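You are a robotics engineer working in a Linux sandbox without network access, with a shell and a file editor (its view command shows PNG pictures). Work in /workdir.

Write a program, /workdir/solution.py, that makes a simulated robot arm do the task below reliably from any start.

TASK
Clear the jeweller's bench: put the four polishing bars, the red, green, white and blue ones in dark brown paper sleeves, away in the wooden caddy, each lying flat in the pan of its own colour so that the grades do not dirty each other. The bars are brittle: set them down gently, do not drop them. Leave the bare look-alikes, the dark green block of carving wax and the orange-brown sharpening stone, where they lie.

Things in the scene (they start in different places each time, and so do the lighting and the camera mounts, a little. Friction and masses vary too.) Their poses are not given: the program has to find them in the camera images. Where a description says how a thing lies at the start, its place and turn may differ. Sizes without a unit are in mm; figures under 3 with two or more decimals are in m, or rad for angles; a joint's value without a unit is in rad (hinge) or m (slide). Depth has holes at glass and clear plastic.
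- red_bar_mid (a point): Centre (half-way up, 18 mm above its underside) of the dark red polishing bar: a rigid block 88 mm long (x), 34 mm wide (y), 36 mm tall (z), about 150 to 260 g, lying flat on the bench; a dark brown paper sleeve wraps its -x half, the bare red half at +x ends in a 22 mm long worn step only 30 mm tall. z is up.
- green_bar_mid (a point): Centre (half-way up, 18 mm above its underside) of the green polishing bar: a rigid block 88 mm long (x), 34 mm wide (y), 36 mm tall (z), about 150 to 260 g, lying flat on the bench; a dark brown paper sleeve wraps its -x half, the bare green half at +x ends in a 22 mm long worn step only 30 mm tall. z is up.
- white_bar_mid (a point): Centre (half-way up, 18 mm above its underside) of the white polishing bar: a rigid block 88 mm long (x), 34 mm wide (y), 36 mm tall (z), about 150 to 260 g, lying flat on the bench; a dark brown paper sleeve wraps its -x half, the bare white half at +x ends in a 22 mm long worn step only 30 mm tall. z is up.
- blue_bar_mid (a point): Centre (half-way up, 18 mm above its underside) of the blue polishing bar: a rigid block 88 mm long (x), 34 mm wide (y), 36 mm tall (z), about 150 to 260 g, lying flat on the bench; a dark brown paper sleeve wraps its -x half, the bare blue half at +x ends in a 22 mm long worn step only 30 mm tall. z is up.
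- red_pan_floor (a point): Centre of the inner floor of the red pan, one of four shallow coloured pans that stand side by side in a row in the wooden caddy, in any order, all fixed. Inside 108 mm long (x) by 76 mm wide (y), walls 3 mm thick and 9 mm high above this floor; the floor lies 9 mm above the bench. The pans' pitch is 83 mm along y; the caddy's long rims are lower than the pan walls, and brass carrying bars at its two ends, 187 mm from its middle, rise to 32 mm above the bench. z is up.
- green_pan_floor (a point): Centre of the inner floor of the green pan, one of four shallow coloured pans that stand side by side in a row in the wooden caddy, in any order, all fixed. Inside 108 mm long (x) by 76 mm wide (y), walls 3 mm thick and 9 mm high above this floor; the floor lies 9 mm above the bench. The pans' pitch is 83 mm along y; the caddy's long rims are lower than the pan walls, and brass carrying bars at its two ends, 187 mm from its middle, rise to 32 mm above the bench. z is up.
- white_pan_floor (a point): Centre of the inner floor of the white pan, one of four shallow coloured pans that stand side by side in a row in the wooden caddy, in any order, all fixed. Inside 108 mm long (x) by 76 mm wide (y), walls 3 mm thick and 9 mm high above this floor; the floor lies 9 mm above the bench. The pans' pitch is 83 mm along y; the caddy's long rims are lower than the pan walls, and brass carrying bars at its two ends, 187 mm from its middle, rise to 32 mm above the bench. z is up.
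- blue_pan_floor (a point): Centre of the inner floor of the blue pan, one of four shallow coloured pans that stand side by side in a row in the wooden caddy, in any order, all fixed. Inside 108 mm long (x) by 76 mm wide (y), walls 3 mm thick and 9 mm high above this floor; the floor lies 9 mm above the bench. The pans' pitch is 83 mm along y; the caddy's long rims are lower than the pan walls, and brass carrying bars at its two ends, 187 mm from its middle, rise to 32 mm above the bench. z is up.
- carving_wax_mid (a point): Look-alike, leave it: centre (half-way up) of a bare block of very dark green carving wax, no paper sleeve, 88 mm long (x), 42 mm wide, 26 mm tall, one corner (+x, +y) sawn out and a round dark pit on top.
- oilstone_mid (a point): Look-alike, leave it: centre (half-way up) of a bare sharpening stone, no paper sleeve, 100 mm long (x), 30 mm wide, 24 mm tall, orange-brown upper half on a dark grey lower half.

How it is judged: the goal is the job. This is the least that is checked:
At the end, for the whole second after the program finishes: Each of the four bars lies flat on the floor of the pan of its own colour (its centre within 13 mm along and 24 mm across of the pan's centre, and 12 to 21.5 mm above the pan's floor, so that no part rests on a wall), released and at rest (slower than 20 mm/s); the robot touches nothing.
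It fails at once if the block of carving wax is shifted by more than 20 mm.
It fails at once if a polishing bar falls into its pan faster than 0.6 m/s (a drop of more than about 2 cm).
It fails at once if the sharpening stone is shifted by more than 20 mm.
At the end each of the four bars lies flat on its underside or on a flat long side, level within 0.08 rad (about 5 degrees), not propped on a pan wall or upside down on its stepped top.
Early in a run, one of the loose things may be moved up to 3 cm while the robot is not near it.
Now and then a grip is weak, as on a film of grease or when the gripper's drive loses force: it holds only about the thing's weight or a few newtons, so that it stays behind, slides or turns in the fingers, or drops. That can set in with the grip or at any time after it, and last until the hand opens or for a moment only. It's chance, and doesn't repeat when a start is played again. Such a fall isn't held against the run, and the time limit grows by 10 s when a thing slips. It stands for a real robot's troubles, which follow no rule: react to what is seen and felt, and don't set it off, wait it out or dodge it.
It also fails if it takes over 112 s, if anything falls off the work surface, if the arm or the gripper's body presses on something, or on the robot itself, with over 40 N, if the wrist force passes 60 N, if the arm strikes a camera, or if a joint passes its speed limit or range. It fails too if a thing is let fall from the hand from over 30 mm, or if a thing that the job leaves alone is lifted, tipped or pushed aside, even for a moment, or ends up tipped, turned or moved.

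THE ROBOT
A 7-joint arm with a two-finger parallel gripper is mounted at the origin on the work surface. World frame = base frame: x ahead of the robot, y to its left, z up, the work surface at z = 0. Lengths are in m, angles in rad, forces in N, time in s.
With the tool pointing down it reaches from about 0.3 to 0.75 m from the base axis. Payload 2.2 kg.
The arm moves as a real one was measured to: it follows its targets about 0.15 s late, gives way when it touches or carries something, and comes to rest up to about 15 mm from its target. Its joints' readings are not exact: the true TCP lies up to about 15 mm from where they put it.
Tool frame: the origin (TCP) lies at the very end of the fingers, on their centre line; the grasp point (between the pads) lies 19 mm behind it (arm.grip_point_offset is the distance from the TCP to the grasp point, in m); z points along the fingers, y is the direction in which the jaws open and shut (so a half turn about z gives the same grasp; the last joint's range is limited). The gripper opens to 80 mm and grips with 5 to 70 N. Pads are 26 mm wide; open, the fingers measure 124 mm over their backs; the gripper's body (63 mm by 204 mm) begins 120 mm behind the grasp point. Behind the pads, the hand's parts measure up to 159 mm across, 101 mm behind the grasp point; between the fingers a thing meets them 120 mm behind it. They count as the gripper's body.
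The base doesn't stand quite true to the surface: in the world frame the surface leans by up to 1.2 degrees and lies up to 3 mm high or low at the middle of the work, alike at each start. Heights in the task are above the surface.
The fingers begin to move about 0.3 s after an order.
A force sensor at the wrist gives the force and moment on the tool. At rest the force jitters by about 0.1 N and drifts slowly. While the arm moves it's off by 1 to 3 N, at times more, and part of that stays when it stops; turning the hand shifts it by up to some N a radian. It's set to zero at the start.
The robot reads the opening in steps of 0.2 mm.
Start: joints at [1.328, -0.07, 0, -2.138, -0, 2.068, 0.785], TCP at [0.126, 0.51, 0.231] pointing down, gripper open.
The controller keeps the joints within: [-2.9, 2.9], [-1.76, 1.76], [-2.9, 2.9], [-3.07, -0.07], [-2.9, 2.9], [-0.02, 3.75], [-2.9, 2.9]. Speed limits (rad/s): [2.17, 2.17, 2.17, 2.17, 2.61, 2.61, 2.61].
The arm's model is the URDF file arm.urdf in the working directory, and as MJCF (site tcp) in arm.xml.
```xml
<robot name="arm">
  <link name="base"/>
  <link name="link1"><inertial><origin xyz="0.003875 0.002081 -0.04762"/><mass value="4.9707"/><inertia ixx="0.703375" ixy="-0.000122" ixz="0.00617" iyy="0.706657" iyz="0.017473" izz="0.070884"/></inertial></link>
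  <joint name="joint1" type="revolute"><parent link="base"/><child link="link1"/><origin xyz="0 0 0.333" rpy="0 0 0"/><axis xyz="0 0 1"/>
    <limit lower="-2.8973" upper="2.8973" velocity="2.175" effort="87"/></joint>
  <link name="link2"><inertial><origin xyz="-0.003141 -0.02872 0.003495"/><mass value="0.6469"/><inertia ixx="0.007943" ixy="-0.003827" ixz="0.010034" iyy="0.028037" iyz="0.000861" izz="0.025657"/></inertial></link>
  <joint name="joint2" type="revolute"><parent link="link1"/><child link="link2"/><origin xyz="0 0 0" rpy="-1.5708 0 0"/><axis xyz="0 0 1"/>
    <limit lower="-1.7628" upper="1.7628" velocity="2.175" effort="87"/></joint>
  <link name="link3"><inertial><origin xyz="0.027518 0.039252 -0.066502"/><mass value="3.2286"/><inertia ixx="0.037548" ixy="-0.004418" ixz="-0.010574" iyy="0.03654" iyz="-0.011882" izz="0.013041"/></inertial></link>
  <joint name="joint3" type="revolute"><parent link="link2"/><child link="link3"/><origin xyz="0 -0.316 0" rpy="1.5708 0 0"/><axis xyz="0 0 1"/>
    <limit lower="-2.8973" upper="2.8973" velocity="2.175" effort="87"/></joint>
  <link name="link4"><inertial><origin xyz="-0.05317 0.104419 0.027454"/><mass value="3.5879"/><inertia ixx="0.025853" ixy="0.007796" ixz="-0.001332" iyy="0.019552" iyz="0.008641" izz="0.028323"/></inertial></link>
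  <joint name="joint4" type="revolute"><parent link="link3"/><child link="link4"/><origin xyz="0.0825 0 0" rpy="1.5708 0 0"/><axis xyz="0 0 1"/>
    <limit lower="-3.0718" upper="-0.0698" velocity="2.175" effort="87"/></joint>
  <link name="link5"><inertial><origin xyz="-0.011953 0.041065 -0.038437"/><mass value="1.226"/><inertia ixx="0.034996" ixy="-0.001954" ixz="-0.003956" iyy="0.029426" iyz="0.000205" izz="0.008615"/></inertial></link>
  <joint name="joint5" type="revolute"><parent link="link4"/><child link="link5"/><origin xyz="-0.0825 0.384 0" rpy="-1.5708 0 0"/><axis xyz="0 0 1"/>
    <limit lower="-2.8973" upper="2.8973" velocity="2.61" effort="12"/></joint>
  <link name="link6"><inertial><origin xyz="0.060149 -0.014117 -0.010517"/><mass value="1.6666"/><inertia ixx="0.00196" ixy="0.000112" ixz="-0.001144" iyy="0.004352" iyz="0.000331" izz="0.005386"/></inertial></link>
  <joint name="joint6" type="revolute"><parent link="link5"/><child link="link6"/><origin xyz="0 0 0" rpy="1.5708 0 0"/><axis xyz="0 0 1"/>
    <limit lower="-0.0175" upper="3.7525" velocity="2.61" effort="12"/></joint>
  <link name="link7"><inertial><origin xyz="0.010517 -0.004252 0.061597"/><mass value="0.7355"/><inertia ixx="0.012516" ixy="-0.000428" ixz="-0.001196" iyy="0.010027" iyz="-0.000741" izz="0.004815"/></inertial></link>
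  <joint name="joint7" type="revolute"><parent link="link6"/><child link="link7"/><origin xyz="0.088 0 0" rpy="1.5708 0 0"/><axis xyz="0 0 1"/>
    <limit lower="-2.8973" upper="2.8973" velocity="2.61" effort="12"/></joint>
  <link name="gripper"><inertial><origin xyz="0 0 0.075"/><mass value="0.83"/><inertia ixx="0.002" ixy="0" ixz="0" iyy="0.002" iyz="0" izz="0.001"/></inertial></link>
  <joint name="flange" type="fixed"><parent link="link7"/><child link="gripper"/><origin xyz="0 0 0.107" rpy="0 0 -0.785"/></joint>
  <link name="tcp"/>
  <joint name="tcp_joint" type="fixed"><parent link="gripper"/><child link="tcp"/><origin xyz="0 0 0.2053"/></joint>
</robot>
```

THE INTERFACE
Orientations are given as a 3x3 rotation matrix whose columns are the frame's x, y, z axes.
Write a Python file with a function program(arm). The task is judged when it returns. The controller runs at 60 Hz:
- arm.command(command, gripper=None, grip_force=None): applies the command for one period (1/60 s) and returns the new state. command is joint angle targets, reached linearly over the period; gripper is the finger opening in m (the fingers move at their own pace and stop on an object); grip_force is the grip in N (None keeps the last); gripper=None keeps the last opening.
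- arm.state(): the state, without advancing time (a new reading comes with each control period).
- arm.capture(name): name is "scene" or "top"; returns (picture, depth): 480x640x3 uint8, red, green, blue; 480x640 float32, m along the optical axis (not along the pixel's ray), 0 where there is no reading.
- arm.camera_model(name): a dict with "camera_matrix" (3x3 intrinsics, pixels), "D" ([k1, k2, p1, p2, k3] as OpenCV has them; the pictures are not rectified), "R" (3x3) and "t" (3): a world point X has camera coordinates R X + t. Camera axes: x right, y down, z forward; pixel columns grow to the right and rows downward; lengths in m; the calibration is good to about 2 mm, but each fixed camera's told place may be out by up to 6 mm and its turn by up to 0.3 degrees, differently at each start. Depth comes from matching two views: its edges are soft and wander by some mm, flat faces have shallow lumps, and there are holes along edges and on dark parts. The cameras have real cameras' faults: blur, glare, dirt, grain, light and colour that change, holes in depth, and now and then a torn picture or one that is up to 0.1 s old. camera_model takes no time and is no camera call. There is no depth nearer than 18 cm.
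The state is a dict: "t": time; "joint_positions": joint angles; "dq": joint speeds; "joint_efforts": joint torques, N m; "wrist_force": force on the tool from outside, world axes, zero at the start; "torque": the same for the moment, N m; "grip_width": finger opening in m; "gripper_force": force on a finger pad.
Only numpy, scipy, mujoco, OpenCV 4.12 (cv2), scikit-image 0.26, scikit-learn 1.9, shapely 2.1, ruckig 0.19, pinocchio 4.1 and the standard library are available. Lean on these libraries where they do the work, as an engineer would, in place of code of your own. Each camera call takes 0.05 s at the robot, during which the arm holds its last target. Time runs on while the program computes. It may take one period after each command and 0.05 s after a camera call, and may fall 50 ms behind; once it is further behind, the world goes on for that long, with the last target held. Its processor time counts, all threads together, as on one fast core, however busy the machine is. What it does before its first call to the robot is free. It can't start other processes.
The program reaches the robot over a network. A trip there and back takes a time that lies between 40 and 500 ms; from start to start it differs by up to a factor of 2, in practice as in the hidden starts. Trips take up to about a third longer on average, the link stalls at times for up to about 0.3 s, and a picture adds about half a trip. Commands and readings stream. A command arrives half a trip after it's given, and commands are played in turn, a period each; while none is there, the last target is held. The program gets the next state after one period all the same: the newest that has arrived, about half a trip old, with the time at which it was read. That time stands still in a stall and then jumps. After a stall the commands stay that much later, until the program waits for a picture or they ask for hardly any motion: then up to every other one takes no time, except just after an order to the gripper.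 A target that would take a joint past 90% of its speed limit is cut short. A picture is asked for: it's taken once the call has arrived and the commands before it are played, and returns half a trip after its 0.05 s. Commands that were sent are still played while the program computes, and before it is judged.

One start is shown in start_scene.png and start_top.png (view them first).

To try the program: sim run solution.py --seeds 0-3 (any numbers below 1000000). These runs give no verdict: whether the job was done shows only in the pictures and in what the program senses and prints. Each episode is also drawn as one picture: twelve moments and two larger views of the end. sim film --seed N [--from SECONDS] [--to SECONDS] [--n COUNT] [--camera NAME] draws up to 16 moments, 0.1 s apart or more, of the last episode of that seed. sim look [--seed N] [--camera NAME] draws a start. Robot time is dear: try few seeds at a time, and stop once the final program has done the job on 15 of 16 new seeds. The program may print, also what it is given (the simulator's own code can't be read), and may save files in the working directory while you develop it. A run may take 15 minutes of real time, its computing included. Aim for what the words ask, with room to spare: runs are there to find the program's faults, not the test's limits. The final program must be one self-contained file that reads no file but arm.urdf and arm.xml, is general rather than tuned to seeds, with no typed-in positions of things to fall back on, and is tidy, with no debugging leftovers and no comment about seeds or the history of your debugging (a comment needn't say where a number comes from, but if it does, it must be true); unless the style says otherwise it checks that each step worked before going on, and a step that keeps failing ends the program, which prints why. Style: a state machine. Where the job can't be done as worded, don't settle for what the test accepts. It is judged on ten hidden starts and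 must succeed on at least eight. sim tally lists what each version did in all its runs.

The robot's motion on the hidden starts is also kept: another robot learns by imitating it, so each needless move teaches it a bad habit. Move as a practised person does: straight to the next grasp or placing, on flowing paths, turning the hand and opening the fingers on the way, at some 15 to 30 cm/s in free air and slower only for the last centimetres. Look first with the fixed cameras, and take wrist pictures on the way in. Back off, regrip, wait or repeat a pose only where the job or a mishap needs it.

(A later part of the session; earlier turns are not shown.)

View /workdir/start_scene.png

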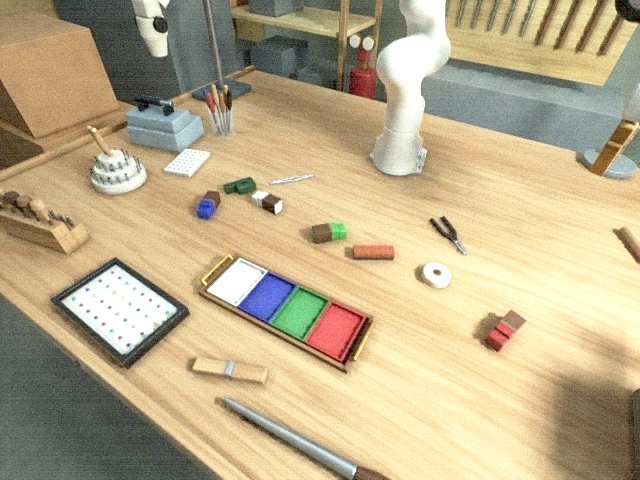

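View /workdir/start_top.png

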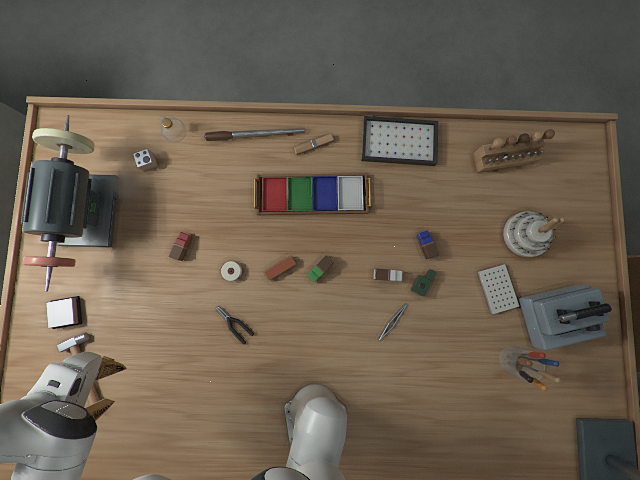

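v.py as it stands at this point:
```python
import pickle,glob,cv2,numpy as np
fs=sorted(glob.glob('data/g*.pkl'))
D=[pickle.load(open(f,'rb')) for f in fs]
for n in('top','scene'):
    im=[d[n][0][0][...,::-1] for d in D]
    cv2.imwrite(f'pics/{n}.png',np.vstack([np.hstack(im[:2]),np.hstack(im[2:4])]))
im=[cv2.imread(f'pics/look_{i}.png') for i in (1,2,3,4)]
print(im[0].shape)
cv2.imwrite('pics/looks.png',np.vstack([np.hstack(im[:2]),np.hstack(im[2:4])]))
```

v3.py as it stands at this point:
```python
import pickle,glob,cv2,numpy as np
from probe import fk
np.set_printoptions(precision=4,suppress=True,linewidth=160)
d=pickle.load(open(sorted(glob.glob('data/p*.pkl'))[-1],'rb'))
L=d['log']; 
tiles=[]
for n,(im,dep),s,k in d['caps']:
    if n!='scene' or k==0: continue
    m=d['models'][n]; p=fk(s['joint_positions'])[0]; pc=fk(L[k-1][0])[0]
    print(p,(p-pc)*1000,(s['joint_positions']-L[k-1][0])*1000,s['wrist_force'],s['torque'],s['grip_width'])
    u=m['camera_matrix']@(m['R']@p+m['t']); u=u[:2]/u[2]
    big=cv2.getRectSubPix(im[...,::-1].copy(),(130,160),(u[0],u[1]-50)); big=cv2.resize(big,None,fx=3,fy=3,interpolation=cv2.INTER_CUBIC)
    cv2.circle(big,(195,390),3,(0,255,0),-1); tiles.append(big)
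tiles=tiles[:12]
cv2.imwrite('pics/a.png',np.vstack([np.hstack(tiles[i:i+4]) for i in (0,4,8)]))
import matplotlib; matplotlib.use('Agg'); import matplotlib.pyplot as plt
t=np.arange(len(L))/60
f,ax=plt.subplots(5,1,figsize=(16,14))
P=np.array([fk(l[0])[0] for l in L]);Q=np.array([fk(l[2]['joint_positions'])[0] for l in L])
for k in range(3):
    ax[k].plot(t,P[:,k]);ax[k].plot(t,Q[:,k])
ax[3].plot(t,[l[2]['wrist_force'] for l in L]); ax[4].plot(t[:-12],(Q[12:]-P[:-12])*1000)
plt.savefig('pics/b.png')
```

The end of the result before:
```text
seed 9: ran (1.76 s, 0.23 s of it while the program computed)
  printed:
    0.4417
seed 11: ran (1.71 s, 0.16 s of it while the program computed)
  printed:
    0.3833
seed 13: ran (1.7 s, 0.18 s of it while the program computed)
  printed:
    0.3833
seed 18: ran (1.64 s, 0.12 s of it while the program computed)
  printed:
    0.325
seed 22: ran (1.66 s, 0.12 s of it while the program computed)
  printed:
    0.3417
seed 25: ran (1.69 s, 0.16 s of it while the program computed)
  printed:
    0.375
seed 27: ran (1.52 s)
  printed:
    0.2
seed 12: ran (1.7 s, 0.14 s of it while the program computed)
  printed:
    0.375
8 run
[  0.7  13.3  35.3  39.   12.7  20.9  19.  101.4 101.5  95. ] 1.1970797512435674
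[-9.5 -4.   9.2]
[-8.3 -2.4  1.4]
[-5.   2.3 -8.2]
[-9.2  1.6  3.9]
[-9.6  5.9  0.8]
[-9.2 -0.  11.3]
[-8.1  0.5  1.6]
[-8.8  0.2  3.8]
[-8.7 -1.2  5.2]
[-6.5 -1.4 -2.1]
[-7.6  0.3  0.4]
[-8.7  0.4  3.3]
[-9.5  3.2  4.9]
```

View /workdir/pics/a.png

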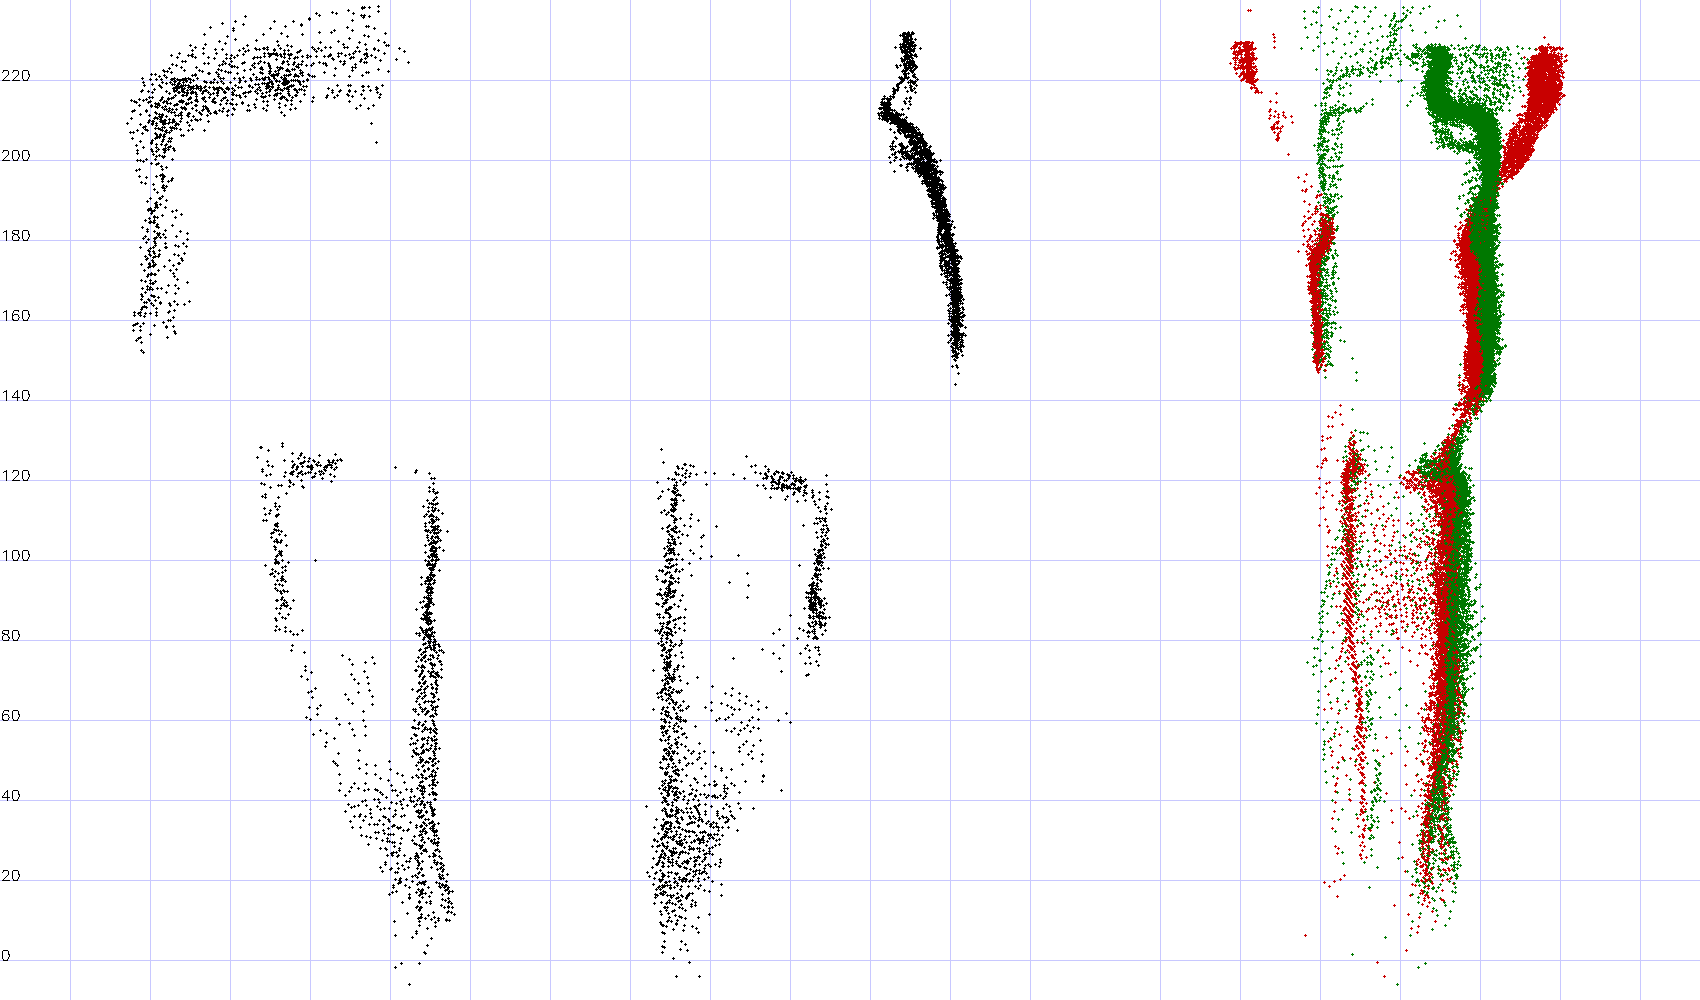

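```bash
cd /workdir; mkdir -p src; cat > src/a_head.py <<'E'
"""Put the four polishing bars into the pans of their own colours.

Both fixed cameras survey the bench. Every pose is then expressed in the scene camera's frame,
levelled so that the bench is z = 0. On the way in to each grasp and each placing the scene camera
measures the fingers and the bar in one picture, which cancels the errors of the joint readings
and of the camera's calibration. A state machine (class Job) runs the work and checks each step.
"""
import os

os.environ.setdefault("OPENBLAS_NUM_THREADS", "1")

import itertools
from collections import Counter, deque
from dataclasses import dataclass

import cv2
import mujoco
import numpy as np
import ruckig
from scipy.ndimage import gaussian_filter1d
from scipy.optimize import linear_sum_assignment
from scipy.spatial import ConvexHull
from scipy.spatial.transform import Rotation
from sklearn.gaussian_process import GaussianProcessRegressor
from sklearn.gaussian_process.kernels import RBF, ConstantKernel

cv2.setNumThreads(1)

PERIOD = 1 / 60
COLOURS = ("red", "green", "white", "blue")

# Sizes, m.
BAR_LENGTH, BAR_WIDTH, BAR_HEIGHT = 0.088, 0.034, 0.036
STEP_LENGTH, STEP_DEPTH = 0.022, 0.006
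BAR_HALF = np.array([BAR_LENGTH, BAR_WIDTH, BAR_HEIGHT]) / 2
PAN_LENGTH, PAN_WIDTH, PAN_WALL, PAN_PITCH = 0.108, 0.076, 0.003, 0.083
PAN_FLOOR, PAN_RIM = 0.009, 0.018
PAN_PLACES = (np.arange(4) - 1.5) * PAN_PITCH
CADDY_LENGTH, CADDY_WIDTH = 0.374, 0.130
PAD_WIDTH = 0.026
# A finger's thickness, and the half length of the gripper's body, by height above the tips.
FINGER_PROFILE = np.array([[0.0, 0.002], [0.038, 0.021], [0.080, 0.036], [0.120, 0.0395]])
BODY_PROFILE = np.array([[0.139, 0.098], [0.160, 0.102], [0.195, 0.097], [0.208, 0.088]])
BODY_THICKNESS = 0.042
REACH = (0.25, 0.78)


class Failure(Exception):
    """The job cannot go on; the message says why."""


# ---------------------------------------------------------------------------------- geometry

def make_pose(position, yaw=0.0, pitch=0.0, roll=0.0):
    pose = np.eye(4)
    pose[:3, :3] = Rotation.from_euler("ZYX", [yaw, pitch, roll]).as_matrix()
    pose[:3, 3] = position
    return pose


def transform(pose, points):
    return points @ pose[:3, :3].T + pose[:3, 3]


def to_local(pose, points):
    return (points - pose[:3, 3]) @ pose[:3, :3]


def yaw_of(pose):
    return np.arctan2(pose[1, 0], pose[0, 0])


def pitch_of(pose):
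    return -np.arcsin(np.clip(pose[2, 0], -1, 1))


def half_turns(angle):
    """The angle, brought into +-90 degrees by whole half turns."""
    return (angle + np.pi / 2) % np.pi - np.pi / 2


def unit(vectors):
    return vectors / np.linalg.norm(vectors, axis=-1, keepdims=True)


def lattice(*axes):
    return np.array(list(itertools.product(*axes)), float)


class Shape:
    """Convex parts, with sample points on their faces and edges."""

    def __init__(self, parts, spacing, screens=()):
        hulls = [ConvexHull(part) for part in parts]
        self.corners = np.vstack(parts)
        self.planes = [np.unique(hull.equations.round(6), axis=0)
                       for hull in hulls + [ConvexHull(part) for part in screens]]
        faces, edges = [], []
        for hull, planes in zip(hulls, self.planes):
            faces += [self._face_samples(hull, planes, plane, spacing) for plane in planes]
            edges += self._edge_samples(hull, spacing)
        self.face_points, self.face_normals = np.hsplit(np.vstack(faces), 2)
        self.edge_points, self.edge_axes, *self.edge_normals = np.hsplit(np.vstack(edges), 4)

    @staticmethod
    def _face_samples(hull, planes, plane, spacing, inset=0.004):
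        normal = plane[:3]
        corners = hull.points[abs(hull.points @ normal + plane[3]) < 1e-5]
        first = unit(np.cross(normal, np.eye(3)[np.argmin(abs(normal))]))
        count = np.ceil(np.ptp(corners, axis=0).max() / spacing / 2)
        steps = np.arange(-count, count + 1) * spacing
        points = corners.mean(0) + lattice(steps, steps) @ [first, np.cross(normal, first)]
        margin = np.where(planes[:, :3] @ normal > 0.9, 1e-5, -inset)
        points = points[(points @ planes[:, :3].T + planes[:, 3] < margin).all(1)]
        return np.hstack([points, np.tile(normal, (len(points), 1))])

    @staticmethod
    def _edge_samples(hull, spacing):
        rows = []
        for i, neighbours in enumerate(hull.neighbors):
            for j in neighbours[neighbours > i]:
                normals = hull.equations[[i, j], :3]
                if normals[0] @ normals[1] > 0.999:
                    continue
                a, b = hull.points[np.intersect1d(hull.simplices[i], hull.simplices[j])]
                count = int(np.linalg.norm(b - a) / (0.7 * spacing))
                rows += [np.r_[a + (b - a) * (k + 0.5) / count, unit(b - a), normals.ravel()]
                         for k in range(count)]
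        return rows

    def hides(self, points, eye, margin):
        """Which points lie behind the shape, grown by margin; all in the shape's own frame."""
        hidden = np.zeros(len(points), bool)
        for planes in self.planes:
            outside = points @ planes[:, :3].T + planes[:, 3] - margin
            rate = (eye - points) @ planes[:, :3].T + 1e-12
            crossing = -outside / rate
            enter = np.where(rate < 0, crossing, 0).max(1).clip(0)
            leave = np.where(rate > 0, crossing, 1).min(1)
            hidden |= enter < leave
        return hidden


def bar_shape():
    x, y, z = BAR_HALF
    return Shape([lattice([-x, x - STEP_LENGTH], [-y, y], [-z, z]),
                  lattice([x - STEP_LENGTH - 0.004, x], [-y, y], [-z, z - STEP_DEPTH])], 0.006)


def pans_shape():
    x, y = PAN_LENGTH / 2 + PAN_WALL, PAN_PITCH / 2
    shape = Shape([lattice([-x, x], [place - y, place + y], [0, PAN_RIM])
                   for place in PAN_PLACES], 0.012)
    rim = shape.edge_points[:, 2] > PAN_RIM - 1e-6
    shape.edge_points, shape.edge_axes = shape.edge_points[rim], shape.edge_axes[rim]
    shape.edge_normals = [normals[rim] for normals in shape.edge_normals]
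    shape.face_points, shape.face_normals = shape.face_points[:0], shape.face_normals[:0]
    return shape


def hand_shape(opening):
    """The fingers, in a frame at their tips whose z points back to the wrist."""
    fingers = [np.array([[x * PAD_WIDTH / 2, side * (opening / 2 + back * thickness), height]
                         for height, thickness in FINGER_PROFILE
                         for x in (-1, 1) for back in (0, 1)]) for side in (-1, 1)]
    body = np.vstack([lattice([-BODY_THICKNESS / 2, BODY_THICKNESS / 2], [-y, y], [height])
                      for height, y in BODY_PROFILE])
    return Shape(fingers, 0.007, screens=[body])


BAR = bar_shape()
PANS = pans_shape()


E
cat > src/b_vision.py <<'E'
# ------------------------------------------------------------------------------------ vision

class Camera:
    def __init__(self, model):
        self.matrix, self.distortion = np.array(model["camera_matrix"]), np.array(model["D"])
        self.pose = np.eye(4)
        self.pose[:3, :3] = np.transpose(model["R"])
        self.pose[:3, 3] = -self.pose[:3, :3] @ model["t"]
        x, y = cv2.initInverseRectificationMap(self.matrix, self.distortion, None, np.eye(3),
                                               (640, 480), cv2.CV_32FC1)
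        self.rays = cv2.merge([x, y, np.ones_like(x)])

    @property
    def eye(self):
        return self.pose[:3, 3]

    def project(self, points):
        """Pixel columns, rows and depths of world points."""
        x, y, depth = np.moveaxis(to_local(self.pose, points), -1, 0)
        x, y = x / depth, y / depth
        k1, k2, p1, p2, k3 = self.distortion
        r2 = x * x + y * y
        gain = 1 + r2 * (k1 + r2 * (k2 + r2 * k3)) + 2 * (p1 * y + p2 * x)
        (fx, _, cx), (_, fy, cy), _ = self.matrix
        return fx * (x * gain + p2 * r2) + cx, fy * (y * gain + p1 * r2) + cy, depth

    def level(self, depth):
        """Move the camera's frame so that the bench it sees becomes the plane z = 0."""
        points = transform(self.pose, (self.rays * depth[..., None])[::5, ::5].reshape(-1, 3))
        points = points[within_reach(points) & (abs(points[:, 2]) < 0.03)]
        if len(points) < 500:
            raise Failure("a camera does not see the bench")
        middle = np.r_[points[:, :2].mean(0), 0]
        design = np.c_[points[:, :2] - middle[:2], np.ones(len(points))]
        plane = np.array([0, 0, np.median(points[:, 2])])
        for band in (0.010, 0.006, 0.004, 0.004):
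            flat = abs(design @ plane - points[:, 2]) < band
            plane = np.linalg.lstsq(design[flat], points[flat, 2], rcond=None)[0]
        bench = make_pose(middle + [0, 0, plane[2]], pitch=-plane[0], roll=plane[1])
        self.pose = make_pose(middle) @ np.linalg.inv(bench) @ self.pose


def within_reach(points):
    radius = np.hypot(points[..., 0], points[..., 1])
    return (radius > REACH[0]) & (radius < REACH[1]) & (points[..., 0] > 0)


class View:
    """One picture with its depth."""

    def __init__(self, camera, picture, depth):
        self.camera = camera
        self.picture = cv2.GaussianBlur(picture, (3, 3), 0.7)
        self.lab = cv2.cvtColor(self.picture, cv2.COLOR_RGB2YCrCb).astype(np.float32)
        self.lab *= np.float32([1, 2, 2])
        self.depth = cv2.medianBlur(depth, 3)
        self.depth[self.depth <= 0] = np.nan

    def sample(self, image, points):
        """The image's values at world points (an array of rows of points), and their depths."""
        u, v, depth = self.camera.project(points)
        return cv2.remap(image, u.astype(np.float32), v.astype(np.float32), cv2.INTER_LINEAR,
                         borderMode=cv2.BORDER_REPLICATE), depth

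    def depth_excess(self, points):
        """How far behind each point the surface seen there lies; NaN where there is no depth."""
        seen, expected = self.sample(self.depth, points[None])
        return (seen - expected)[0]

    def colours(self, points):
        return self.sample(self.picture, points[None])[0][0].astype(float)

    def cloud(self, ceiling):
        """World points within reach and under the ceiling, without the smear at depth edges."""
        jump = cv2.morphologyEx(np.nan_to_num(self.depth), cv2.MORPH_GRADIENT, np.ones((3, 3)))
        points = cv2.transform(self.camera.rays * self.depth[..., None], self.camera.pose[:3])
        keep = (jump < 0.026) & (abs(points[..., 2]) < ceiling) & within_reach(points)
        return points[keep]


@dataclass
class Fit:
    pose: np.ndarray
    support: float      # share of the samples in view that the picture confirms
    count: int          # number of samples in view

    @property
    def good(self):
        return self.support > 0.55 and self.count > 40


def edge_offsets(view, points, normals, reach, by_colour):
    """Distance along each normal to the strongest edge within reach, and a weight for it."""
    step = max(0.001, reach / 10)
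    offsets = np.arange(-reach - 0.003, reach + 0.0031, step)
    probes = points[:, None] + offsets[:, None] * normals[:, None]
    profiles = view.sample(view.lab if by_colour else view.depth, probes)[0]
    slope = np.nan_to_num(gaussian_filter1d(profiles, 0.0013 / step, axis=1, order=1)) / step
    strength = np.linalg.norm(slope, axis=2) / 6000 if by_colour else slope / 4
    peak = (strength * np.exp(-0.5 * (offsets / reach) ** 2)).argmax(1)
    weight = strength[np.arange(len(peak)), peak].clip(0, 1) ** 2
    return offsets[peak], weight * (abs(offsets[peak]) <= reach)


def fit_shape(view, shape, guess, spread, reach=0.012, hand=None):
    """Refine a shape's pose by its faces' depth, its outline in depth and its edges in colour.

    spread is the doubt in the guess: three shifts and three turns, in the shape's own axes.
    hand is the (shape, pose) of a gripper that may hide part of it.
    """
    eye = to_local(guess, view.camera.eye)

    def in_sight(points):
        clear = ~shape.hides(points, eye, -0.001)
        if hand is not None:
            hand_points = to_local(hand[1], transform(guess, points))
            clear &= ~hand[0].hides(hand_points, to_local(hand[1], view.camera.eye), 0.003)
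        return clear

    facing = (unit(eye - shape.face_points) * shape.face_normals).sum(1)
    seen = (facing > 0.25) & in_sight(shape.face_points)
    faces, face_normals, facing = shape.face_points[seen], shape.face_normals[seen], facing[seen]
    sight = eye - shape.edge_points
    one, other = shape.edge_normals
    front_one, front_other = (sight * one).sum(1) > 0, (sight * other).sum(1) > 0
    outline = front_one != front_other
    crease = front_one & front_other & ((one * other).sum(1) < 0.7)
    across = unit(np.cross(sight, shape.edge_axes))
    across *= np.sign((across * (one + other)).sum(1) + 1e-9)[:, None]
    outline &= ~shape.hides(shape.edge_points + 0.003 * across, eye, 0)
    seen = (outline | crease) & in_sight(shape.edge_points)
    edges, across, outline = shape.edge_points[seen], across[seen], outline[seen]
    if len(edges) < 10:
        return Fit(guess, 0.0, 0)

    points, normals = np.vstack([faces, edges, edges]), np.vstack([face_normals, across, across])
    jacobian = np.hstack([normals, np.cross(points, normals)])
    noise = np.repeat([0.006, 0.008, 0.003], [len(faces), len(edges), len(edges)])
    prior = np.diag(np.asarray(spread, float) ** -2)
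    pose, change = guess, np.zeros(6)
    for window, by_colour in ((reach, 0), (0.7 * reach, 0), (0.007, 0),
                              (0.005, 1), (0.004, 1), (0.003, 1)):
        placed, outward = transform(pose, edges), across @ pose[:3, :3].T
        excess = view.depth_excess(transform(pose, faces)) if len(faces) else np.zeros(0)
        free = ~(view.depth_excess(placed) < -0.012 - window)
        by_depth = edge_offsets(view, placed, outward, max(window, 0.007), False)
        by_tone = edge_offsets(view, placed, outward, window, True) if by_colour else by_depth
        error = np.r_[-np.nan_to_num(excess) * facing, by_depth[0], by_tone[0]]
        weight = np.r_[abs(excess) < 0.006 + 1.5 * window, by_depth[1] * outline * free,
                       by_tone[1] * free * by_colour]
        step = np.zeros(6)
        for _ in range(3):
            robust = weight / noise ** 2 / (1 + ((error - jacobian @ step) / (window / 2)) ** 2)
            step = np.linalg.solve(jacobian.T * robust @ jacobian + prior,
                                   jacobian.T @ (robust * error) - prior @ change)
        change += step
        pose = guess @ make_pose(change[:3], *change[:2:-1])
    if len(faces):
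        judged = excess > -0.02
        confirmed = abs(excess[judged]) < 0.006
    else:
        confirmed = (abs(by_tone[0]) < 0.0025) & (by_tone[1] > 0.05)
    return Fit(pose, confirmed.sum() / max(len(confirmed), 1), len(confirmed))


def match_rectangles(cloud, evidence, size, cell, turns, count):
    """Poses (x, y, yaw) and scores of the rectangles best filled, and not ringed, by evidence."""
    origin = cloud[:, :2].min(0)
    cells = ((cloud[:, :2] - origin) / cell + 0.5).astype(int)
    shape = tuple(cells.max(0) + 1)
    index = np.ravel_multi_index(cells.T, shape)
    total, number = (
        cv2.GaussianBlur(np.bincount(index, values, np.prod(shape)).reshape(shape).astype("f4"),
                         (3, 3), 0.7) for values in (evidence, None))
    field = total / np.maximum(number, 0.3)
    ring = 0.012
    radius = int(np.hypot(*size) / 2 / cell + ring / cell + 1)
    x, y = np.mgrid[-radius:radius + 1, -radius:radius + 1] * cell
    yaws = np.arange(turns) * np.pi / turns - np.pi / 2
    scores = []
    for yaw in yaws:
        beyond = np.maximum(abs(x * np.cos(yaw) + y * np.sin(yaw)) - size[0] / 2,
                            abs(y * np.cos(yaw) - x * np.sin(yaw)) - size[1] / 2)
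        inner, outer = beyond < -0.001, (beyond > 0.001) & (beyond < ring)
        kernel = 0.65 * inner / inner.sum() - 0.35 * outer / outer.sum()
        scores.append(cv2.filter2D(field, -1, kernel, borderType=cv2.BORDER_CONSTANT))
    best, turn = np.max(scores, 0), np.argmax(scores, 0)
    found = []
    for _ in range(count):
        i, j = np.unravel_index(best.argmax(), shape)
        found.append((origin + cell * np.array([i, j]), yaws[turn[i, j]], best[i, j]))
        cv2.circle(best, (int(j), int(i)), int(size[1] / cell), -1, -1)
    return found


def find_caddy(view):
    """The pose of the row of pans, on the bench under its middle."""
    cloud = view.cloud(0.05)
    evidence = np.clip((cloud[:, 2] - 0.005) / 0.003, -1, 1)
    (place, yaw, score), = match_rectangles(cloud, evidence, (CADDY_WIDTH, CADDY_LENGTH),
                                            0.008, 45, 1)
    fit = Fit(make_pose([*place, 0], yaw), 0.0, 0)
    for _ in range(2):
        fit = fit_shape(view, PANS, fit.pose, [0.01, 0.01, 1e-5, 1e-5, 1e-5, 0.1])
    return fit if score > 0.5 and fit.good else None


def name_pans(views, caddy):
    """The pose of each colour's pan floor."""
    floors = [caddy @ make_pose([0, place, PAN_FLOOR]) for place in PAN_PLACES]
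    patch = lattice(np.linspace(-0.035, 0.035, 6), np.linspace(-0.02, 0.02, 5), [0])
    tones = np.array([np.mean([np.median(view.colours(transform(floor, patch)), 0)
                               for view in views], 0) for floor in floors])
    red, green, blue = np.log(tones + 10).T
    likeness = [red - green, green - (red + blue) / 2, np.minimum(red, green), blue - red]
    pans = linear_sum_assignment(likeness, maximize=True)[1]
    return {colour: floors[pan] for colour, pan in zip(COLOURS, pans)}


# Logarithm of a bar's bare colour over that of its sleeve (red, green, blue).
BARE_OVER_SLEEVE = {"red": (0.40, -0.20, 0.0), "green": (-0.15, 0.80, 0.35),
                    "white": (0.75, 1.10, 1.20), "blue": (-0.45, 0.0, 1.10)}


def half_contrast(views, pose):
    """Logarithm of the colour of a block's +x half over that of its -x half."""
    contrasts = []
    for view in views:
        halves = []
        for side in (1, -1):
            patch = transform(pose, lattice(side * np.linspace(0.008, 0.038, 7),
                                            [-0.009, 0, 0.009], [BAR_HALF[2] - 0.002]))
            seen = abs(view.depth_excess(patch)) < 0.014
            if seen.sum() >= 4:
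                halves.append(np.log(np.median(view.colours(patch)[seen], 0) + 10))
        if len(halves) == 2:
            contrasts.append(halves[0] - halves[1])
    return np.mean(contrasts, 0) if contrasts else np.zeros(3)


def find_blocks(cloud, count):
    """Rough poses of things with a bar's outline and height."""
    if len(cloud) < 50:
        return []
    evidence = np.clip((cloud[:, 2] - 0.021) / 0.008, -1, 1)
    blocks = []
    for place, yaw, score in match_rectangles(cloud, evidence, 2 * BAR_HALF[:2], 0.004, 18, count):
        near = cloud[(abs(cloud[:, :2] - place) < BAR_HALF[0]).all(1)]
        top = to_local(make_pose([*place, 0], yaw), near)
        top = top[(abs(top[:, :2]) < BAR_HALF[:2] - 0.007).all(1)]
        if score < 0.35 or len(top) < 20:
            continue
        slope, height = np.polyfit(top[:, 0], top[:, 2], 1)
        if height > BAR_HEIGHT - 0.008:
            pitch = -np.arctan(slope) if abs(slope) > 0.2 else 0.0
            middle = max(height + 0.001 - BAR_HALF[2] / np.cos(pitch), BAR_HALF[2])
            blocks.append(make_pose([*place, middle], yaw, pitch))
    return blocks


def name_bars(views, blocks, colours):
    """Match blocks to colours by their two halves; +x of each pose is turned to the bare end."""
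    if not blocks:
        return {}
    contrast = np.array([half_contrast(views, block) for block in blocks])
    wanted = np.array([BARE_OVER_SLEEVE[colour] for colour in colours])
    along = contrast @ unit(wanted).T
    likeness = abs(along) / np.hypot(np.linalg.norm(contrast, axis=1), 0.12)[:, None]
    bars = {}
    for i, j in zip(*linear_sum_assignment(likeness ** 4, maximize=True)):
        if likeness[i, j] > 0.75:
            bars[colours[j]] = blocks[i] @ make_pose([0, 0, 0], np.pi * (along[i, j] < 0))
    return bars


E
cat > t1.py <<'E'
import pickle,glob,time,sys
exec(open('src/a_head.py').read()+open('src/b_vision.py').read())
np.set_printoptions(precision=2,suppress=True,linewidth=160)
def draw(view,shape,pose,size=(60,50),f=5,mid=None):
    u,v,_=view.camera.project(pose[:3,3] if mid is None else mid); u0,v0=int(u)-size[0]//2,int(v)-size[1]//2
    im=cv2.warpAffine(view.picture[...,::-1],np.array([[f,0,-u0*f],[0,f,-v0*f]],float),(size[0]*f,size[1]*f),flags=cv2.INTER_CUBIC)
    eye=to_local(pose,view.camera.eye); P=shape.edge_points[~shape.hides(shape.edge_points,eye,-.0005)]
    u,v,_=view.camera.project(transform(pose,P))
    for a,b in zip(u,v): cv2.circle(im,(int(round((a-u0)*f)),int(round((b-v0)*f))),1,(0,255,255),-1)
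    return im
if __name__=='__main__':
  rows=[];cad=[]
  for fn in sorted(glob.glob('data/g*.pkl')):
    d=pickle.load(open(fn,'rb')); t0=time.process_time(); V={};F={}
    for n in('scene','top'):
        c=Camera(d[n+'_model']); c.level(d[n][0][1]); V[n]=View(c,*d[n][0]); F[n]=find_caddy(V[n])
    t1=time.process_time()
    if None in F.values(): print(fn,'nocaddy',F); continue
    T=F['scene'].pose@np.linalg.inv(F['top'].pose)
    print(fn,[round(f.support,2) for f in F.values()],(F['scene'].pose-F['top'].pose)[:2,3]*1000,np.degrees(yaw_of(T)).round(2))
    cad.append(draw(V['scene'],PANS,F['scene'].pose,(150,110),4))
    V['top'].camera.pose=T@V['top'].camera.pose; vs=list(V.values())
    pans=name_pans(vs,F['scene'].pose); print('  ',sorted(pans,key=lambda c:-pans[c][1,3]))
    bl=find_blocks(np.vstack([v.cloud(.1) for v in vs]),12); bars=name_bars(vs,bl,COLOURS); t2=time.process_time()
    for b in bl:
        if not any(np.allclose(b[:3,3],x[:3,3]) for x in bars.values()): print('   other',b[:3,3]*1000,half_contrast(vs,b))
    row=[]
    for c in COLOURS:
        if c not in bars: print('  MISSING',c); continue
        b=bars[c].copy(); b[2,3]=.018; t3=time.process_time()
        fs=[fit_shape(v,BAR,b,[.01,.01,.001,.005,.005,.3]) for v in vs]; t4=time.process_time()
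        print('  ',c,bars[c][:3,3]*1000,half_contrast(vs[:1],b),half_contrast(vs[1:],b),'s-t',(fs[0].pose-fs[1].pose)[:3,3]*1000,np.degrees(yaw_of(fs[0].pose)-yaw_of(fs[1].pose)).round(1),[(round(float(f.support),2),f.count) for f in fs])
        row.append(draw(vs[0],BAR,fs[0].pose,(56,56),4))
    rows+=row
    print('  time',round(t1-t0,3),round(t2-t1,3),round(t4-t3,3))
  rows+=[rows[0]*0]*8
  cv2.imwrite('pics/a.png',np.vstack([np.hstack(rows[i:i+8]) for i in range(0,len(rows)-8,8)]))
  cv2.imwrite('pics/b.png',np.vstack([np.hstack(cad[i:i+3]) for i in range(0,len(cad)-2,3)]))
E
python t1.py
```

```text
data/g17665779.pkl [np.float64(0.95), np.float64(0.88)] [-8.55 20.2 ] 3.2
   ['white', 'red', 'blue', 'green']
   other [360.01 288.36  18.  ] [-0.17 -0.11  0.62]
   other [ 264.01 -703.64   49.18] [0.13 0.1  0.07]
   other [ 340.01 -663.64   40.17] [-0.16 -0.15 -0.17]
   other [ 284.01 -675.64   33.06] [0.01 0.02 0.02]
   red [540.01  56.36  18.  ] [ 0.34 -0.19 -0.07] [ 0.29 -0.11  0.03] s-t [14.8  -7.46 -0.5 ] -2.9 [(0.92, 111), (0.95, 60)]
   green [520.01 384.36  18.  ] [0. 0. 0.] [-0.11  0.33  0.04] s-t [31.28 -9.34  0.41] -3.3 [(0.89, 139), (0.93, 80)]
   white [ 444.01 -207.64   18.54] [0.91 1.24 1.51] [0.67 0.86 1.01] s-t [ 1.29 -2.13 -0.26] -4.4 [(0.84, 134), (0.78, 60)]
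   blue [392.01 280.36  18.  ] [-0.34 -0.22  0.89] [0. 0. 0.] s-t [16.88  8.06 -3.33] -11.2 [(0.67, 96), (0.12, 60)]
  time 1.343 1.076 0.016
data/g17665940.pkl nocaddy {'scene': None, 'top': Fit(pose=array([[ 0.99,  0.12, -0.  ,  0.67],
       [-0.12,  0.99,  0.  , -0.06],
       [ 0.  , -0.  ,  1.  ,  0.  ],
       [ 0.  ,  0.  ,  0.  ,  1.  ]]), support=np.float64(0.7159090909090909), count=176)}
data/g17666226.pkl nocaddy {'scene': None, 'top': None}
data/g17666718.pkl [np.float64(1.0), np.float64(0.62)] [-10.35 -10.46] -0.34
   ['green', 'red', 'white', 'blue']
   other [ 224.   -710.9    49.75] [0.12 0.07 0.05]
   other [ 316.   -662.9    39.88] [-0.14 -0.14 -0.14]
   other [ 244.   -682.9    43.03] [0.03 0.04 0.02]
   other [ 344.   -678.9    50.91] [-0.39 -0.38 -0.39]
   red [364.  249.1  18. ] [ 0.33 -0.06  0.09] [ 0.14 -0.12 -0.06] s-t [1.32 6.85 0.04] 1.8 [(0.94, 130), (0.98, 60)]
   green [428.  101.1  18. ] [-0.1   0.61  0.42] [-0.17  0.27  0.02] s-t [ 0.98  7.57 -0.12] -1.4 [(0.86, 80), (0.65, 60)]
   white [432.  349.1  18. ] [0.74 0.98 1.18] [0.36 0.48 0.56] s-t [-0.16  8.58 -0.74] 1.8 [(0.92, 114), (0.8, 60)]
   blue [ 568.  -398.9   18. ] [-0.15  0.06  0.77] [-0.33  0.    0.74] s-t [4.22 9.58 0.57] 3.7 [(0.99, 111), (0.85, 80)]
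  time 0.932 0.513 0.018
data/g18367079.pkl nocaddy {'scene': None, 'top': Fit(pose=array([[ 0.99,  0.14, -0.  ,  0.58],
       [-0.14,  0.99,  0.  , -0.03],
       [ 0.  , -0.  ,  1.  ,  0.  ],
       [ 0.  ,  0.  ,  0.  ,  1.  ]]), support=np.float64(0.9886363636363636), count=176)}
data/g18367228.pkl [np.float64(0.56), np.float64(0.84)] [-15.88 -17.12] 1.43
   ['green', 'white', 'red', 'blue']
   other [ 248.   -711.79   59.  ] [-0.09 -0.09 -0.11]
   other [ 216.   -719.79   31.98] [0. 0. 0.]
   red [ 500.   -447.79   18.  ] [ 0.36 -0.05  0.11] [ 0.28 -0.13 -0.07] s-t [-8.6  14.86 -0.74] -5.1 [(0.91, 134), (0.75, 80)]
   green [ 440.   -315.79   18.  ] [0.08 0.67 0.41] [-0.16  0.42  0.18] s-t [-5.39 18.05 -0.01] -2.8 [(0.78, 133), (0.72, 60)]
   white [480.    48.21  18.  ] [0.82 1.07 1.26] [0.69 0.88 0.97] s-t [ 6.87 18.18  0.26] -0.5 [(0.91, 80), (0.8, 59)]
   blue [456.   360.21  18.  ] [-0.49 -0.12  0.95] [-0.14  0.02  0.44] s-t [14.8  15.24 -0.54] -0.7 [(0.97, 114), (0.65, 82)]
  time 0.939 0.676 0.016
data/g18367803.pkl [np.float64(0.99), np.float64(0.75)] [ -9.51 -39.43] -0.25
   ['red', 'white', 'green', 'blue']
   other [ 232.   -723.95   47.91] [ 0.03 -0.01 -0.02]
   other [ 204.   -739.95   51.5 ] [0. 0. 0.]
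   red [ 480.   -147.95   18.  ] [0. 0. 0.] [ 0.31 -0.11  0.02] s-t [-10.24  14.05   0.45] -0.6 [(0.11, 102), (0.74, 58)]
  MISSING green
  MISSING white
  MISSING blue
  time 0.942 0.431 0.017
data/g18368227.pkl nocaddy {'scene': None, 'top': None}
data/g18376106.pkl [np.float64(0.99), np.float64(0.98)] [-5.36  7.57] -0.24
   ['green', 'white', 'blue', 'red']
   other [ 220.   -711.61   55.59] [0.   0.01 0.01]
   other [ 308.   -655.61   46.98] [0.03 0.03 0.04]
   other [ 340.   -675.61   58.83] [-0.31 -0.32 -0.33]
   other [ 228.   -679.61   39.96] [0.11 0.1  0.07]
   other [ 264.   -663.61   37.34] [0.1  0.09 0.08]
   red [444.   344.39  18.  ] [0.47 0.08 0.18] [0.45 0.   0.13] s-t [ 0.65 -3.45  0.49] 2.2 [(0.98, 114), (0.78, 59)]
   green [484.    44.39  18.  ] [0.01 0.77 0.43] [-0.07  0.57  0.25] s-t [ 1.37 -2.63  0.01] -1.0 [(0.91, 114), (0.82, 57)]
   white [476.   508.39  18.  ] [0.23 0.44 0.52] [0.7  0.9  1.03] s-t [-1.37 -3.23 -0.05] 0.7 [(0.96, 114), (0.82, 85)]
   blue [ 520.   -375.61   18.  ] [-0.28  0.    0.81] [-0.39 -0.09  0.66] s-t [ 2.09 -1.   -0.18] 1.4 [(0.92, 114), (0.73, 85)]
  time 0.929 0.434 0.017
data/g18376993.pkl nocaddy {'scene': Fit(pose=array([[ 1.  ,  0.07,  0.  ,  0.62],
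       [-0.07,  1.  ,  0.  , -0.12],
       [-0.  , -0.  ,  1.  ,  0.  ],
       [ 0.  ,  0.  ,  0.  ,  1.  ]]), support=np.float64(0.9829545454545454), count=176), 'top': None}
data/g18378718.pkl nocaddy {'scene': None, 'top': None}
data/g18379080.pkl [np.float64(1.0), np.float64(1.0)] [1.03 5.94] -0.28
   ['white', 'red', 'green', 'blue']
   other [ 232.   -707.73   60.27] [-0.07 -0.07 -0.07]
   other [ 248.   -679.73   49.14] [0.05 0.04 0.03]
   other [ 320.   -659.73   49.34] [-0.06 -0.11 -0.11]
   other [ 352.   -667.73   44.18] [-0.3  -0.35 -0.4 ]
   red [464.   444.27  18.  ] [ 0.22 -0.3  -0.19] [ 0.17 -0.2  -0.1 ] s-t [-1.36  3.11  0.01] 3.7 [(0.96, 134), (0.78, 60)]
   green [ 468.   -183.73   18.  ] [0.09 0.6  0.42] [-0.15  0.51  0.21] s-t [-0.11  0.1  -0.08] 1.4 [(0.78, 80), (0.87, 60)]
   white [468.   -55.73  18.  ] [0.67 0.92 1.17] [0.73 0.93 1.07] s-t [0.01 1.36 0.18] 3.2 [(0.86, 139), (0.65, 60)]
   blue [508.   236.27  18.  ] [-0.48 -0.13  0.74] [-0.42 -0.13  0.67] s-t [0.01 1.17 0.73] 1.6 [(0.84, 134), (0.85, 60)]
  time 0.922 0.541 0.016
```

View /workdir/pics/b.png

View /workdir/pics/a.png

```bash
cd /workdir; python -m cProfile -s tottime t1.py | grep -A22 "Ordered by"
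```

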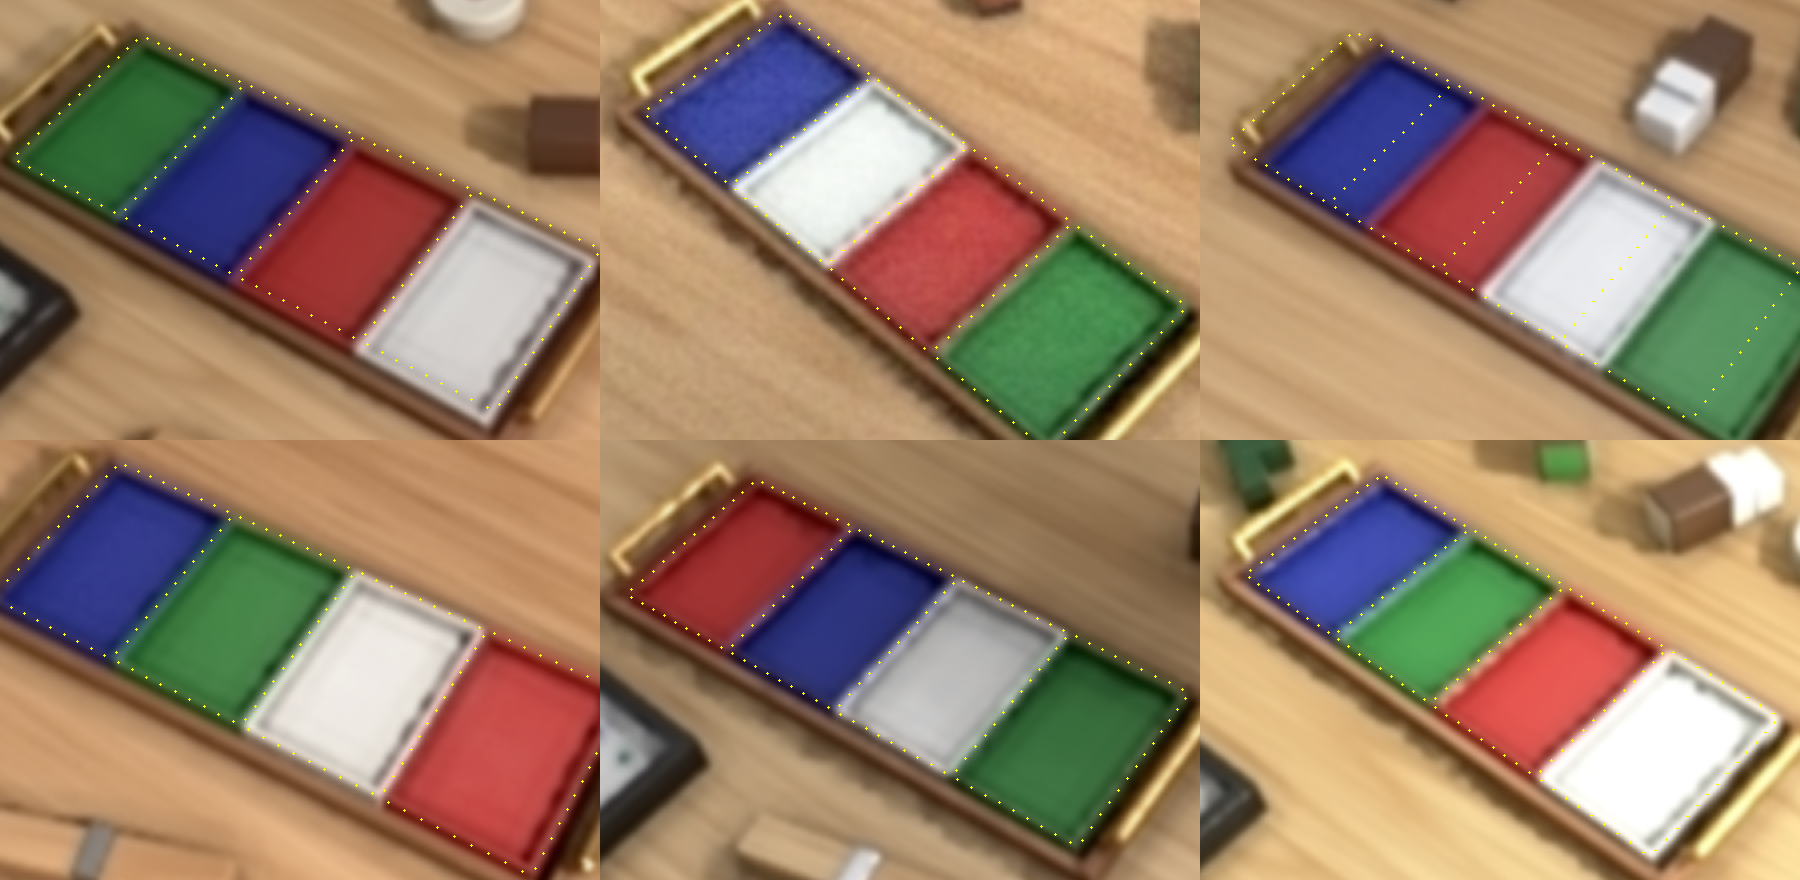

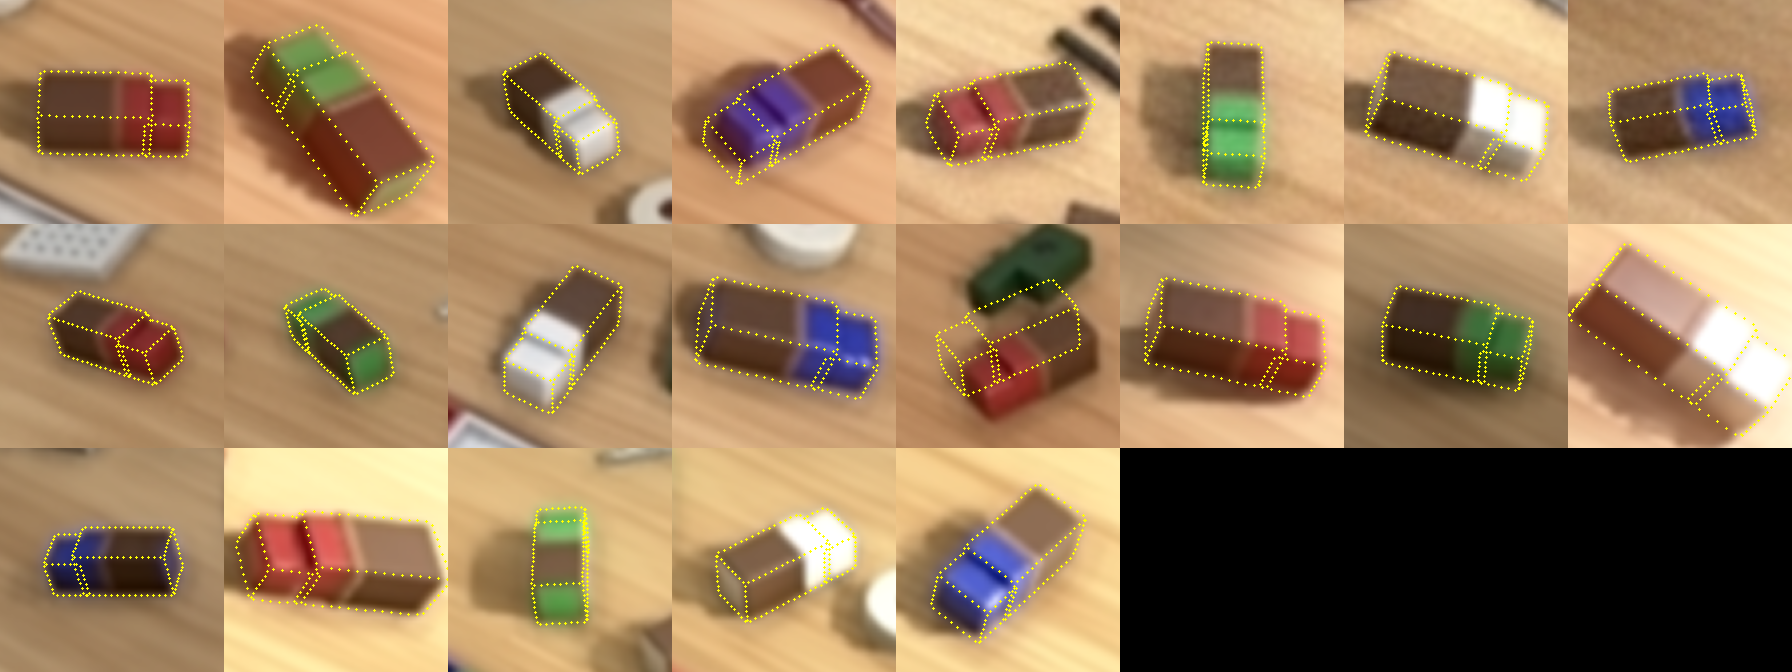

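```text
   Ordered by: internal time

   ncalls  tottime  percall  cumtime  percall filename:lineno(function)
     1188   10.722    0.009   10.722    0.009 {filter2D}
       24    1.812    0.076    1.812    0.076 {initInverseRectificationMap}
     9073    0.518    0.000    0.518    0.000 {method 'reduce' of 'numpy.ufunc' objects}
      936    0.317    0.000    0.317    0.000 {method 'argmax' of 'numpy.ndarray' objects}
       30    0.251    0.008   11.643    0.388 <string>:340(match_rectangles)
        6    0.205    0.034    2.839    0.473 <string>:415(find_blocks)
       36    0.183    0.005    0.540    0.015 <string>:247(cloud)
       36    0.153    0.004    0.153    0.004 {transform}
     2342    0.153    0.000    0.266    0.000 <string>:191(project)
       27    0.133    0.005    0.133    0.005 {warpAffine}
      907    0.122    0.000    0.122    0.000 {built-in method marshal.loads}
       90    0.117    0.001    1.013    0.011 <string>:279(fit_shape)
      810    0.114    0.000    0.545    0.001 <string>:266(edge_offsets)
        2    0.106    0.053    0.106    0.053 {imwrite}
       60    0.104    0.002    0.104    0.002 <string>:217(within_reach)
  160/157    0.078    0.000    0.085    0.001 {built-in method _imp.create_dynamic}
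       12    0.073    0.006    0.073    0.006 {built-in method _pickle.load}
  160/131    0.072    0.000    0.127    0.001 {built-in method _imp.exec_dynamic}
     1386    0.064    0.000    0.123    0.000 _type_check_impl.py:373(nan_to_num)
       24    0.062    0.003    0.111    0.005 <string>:201(level)
```

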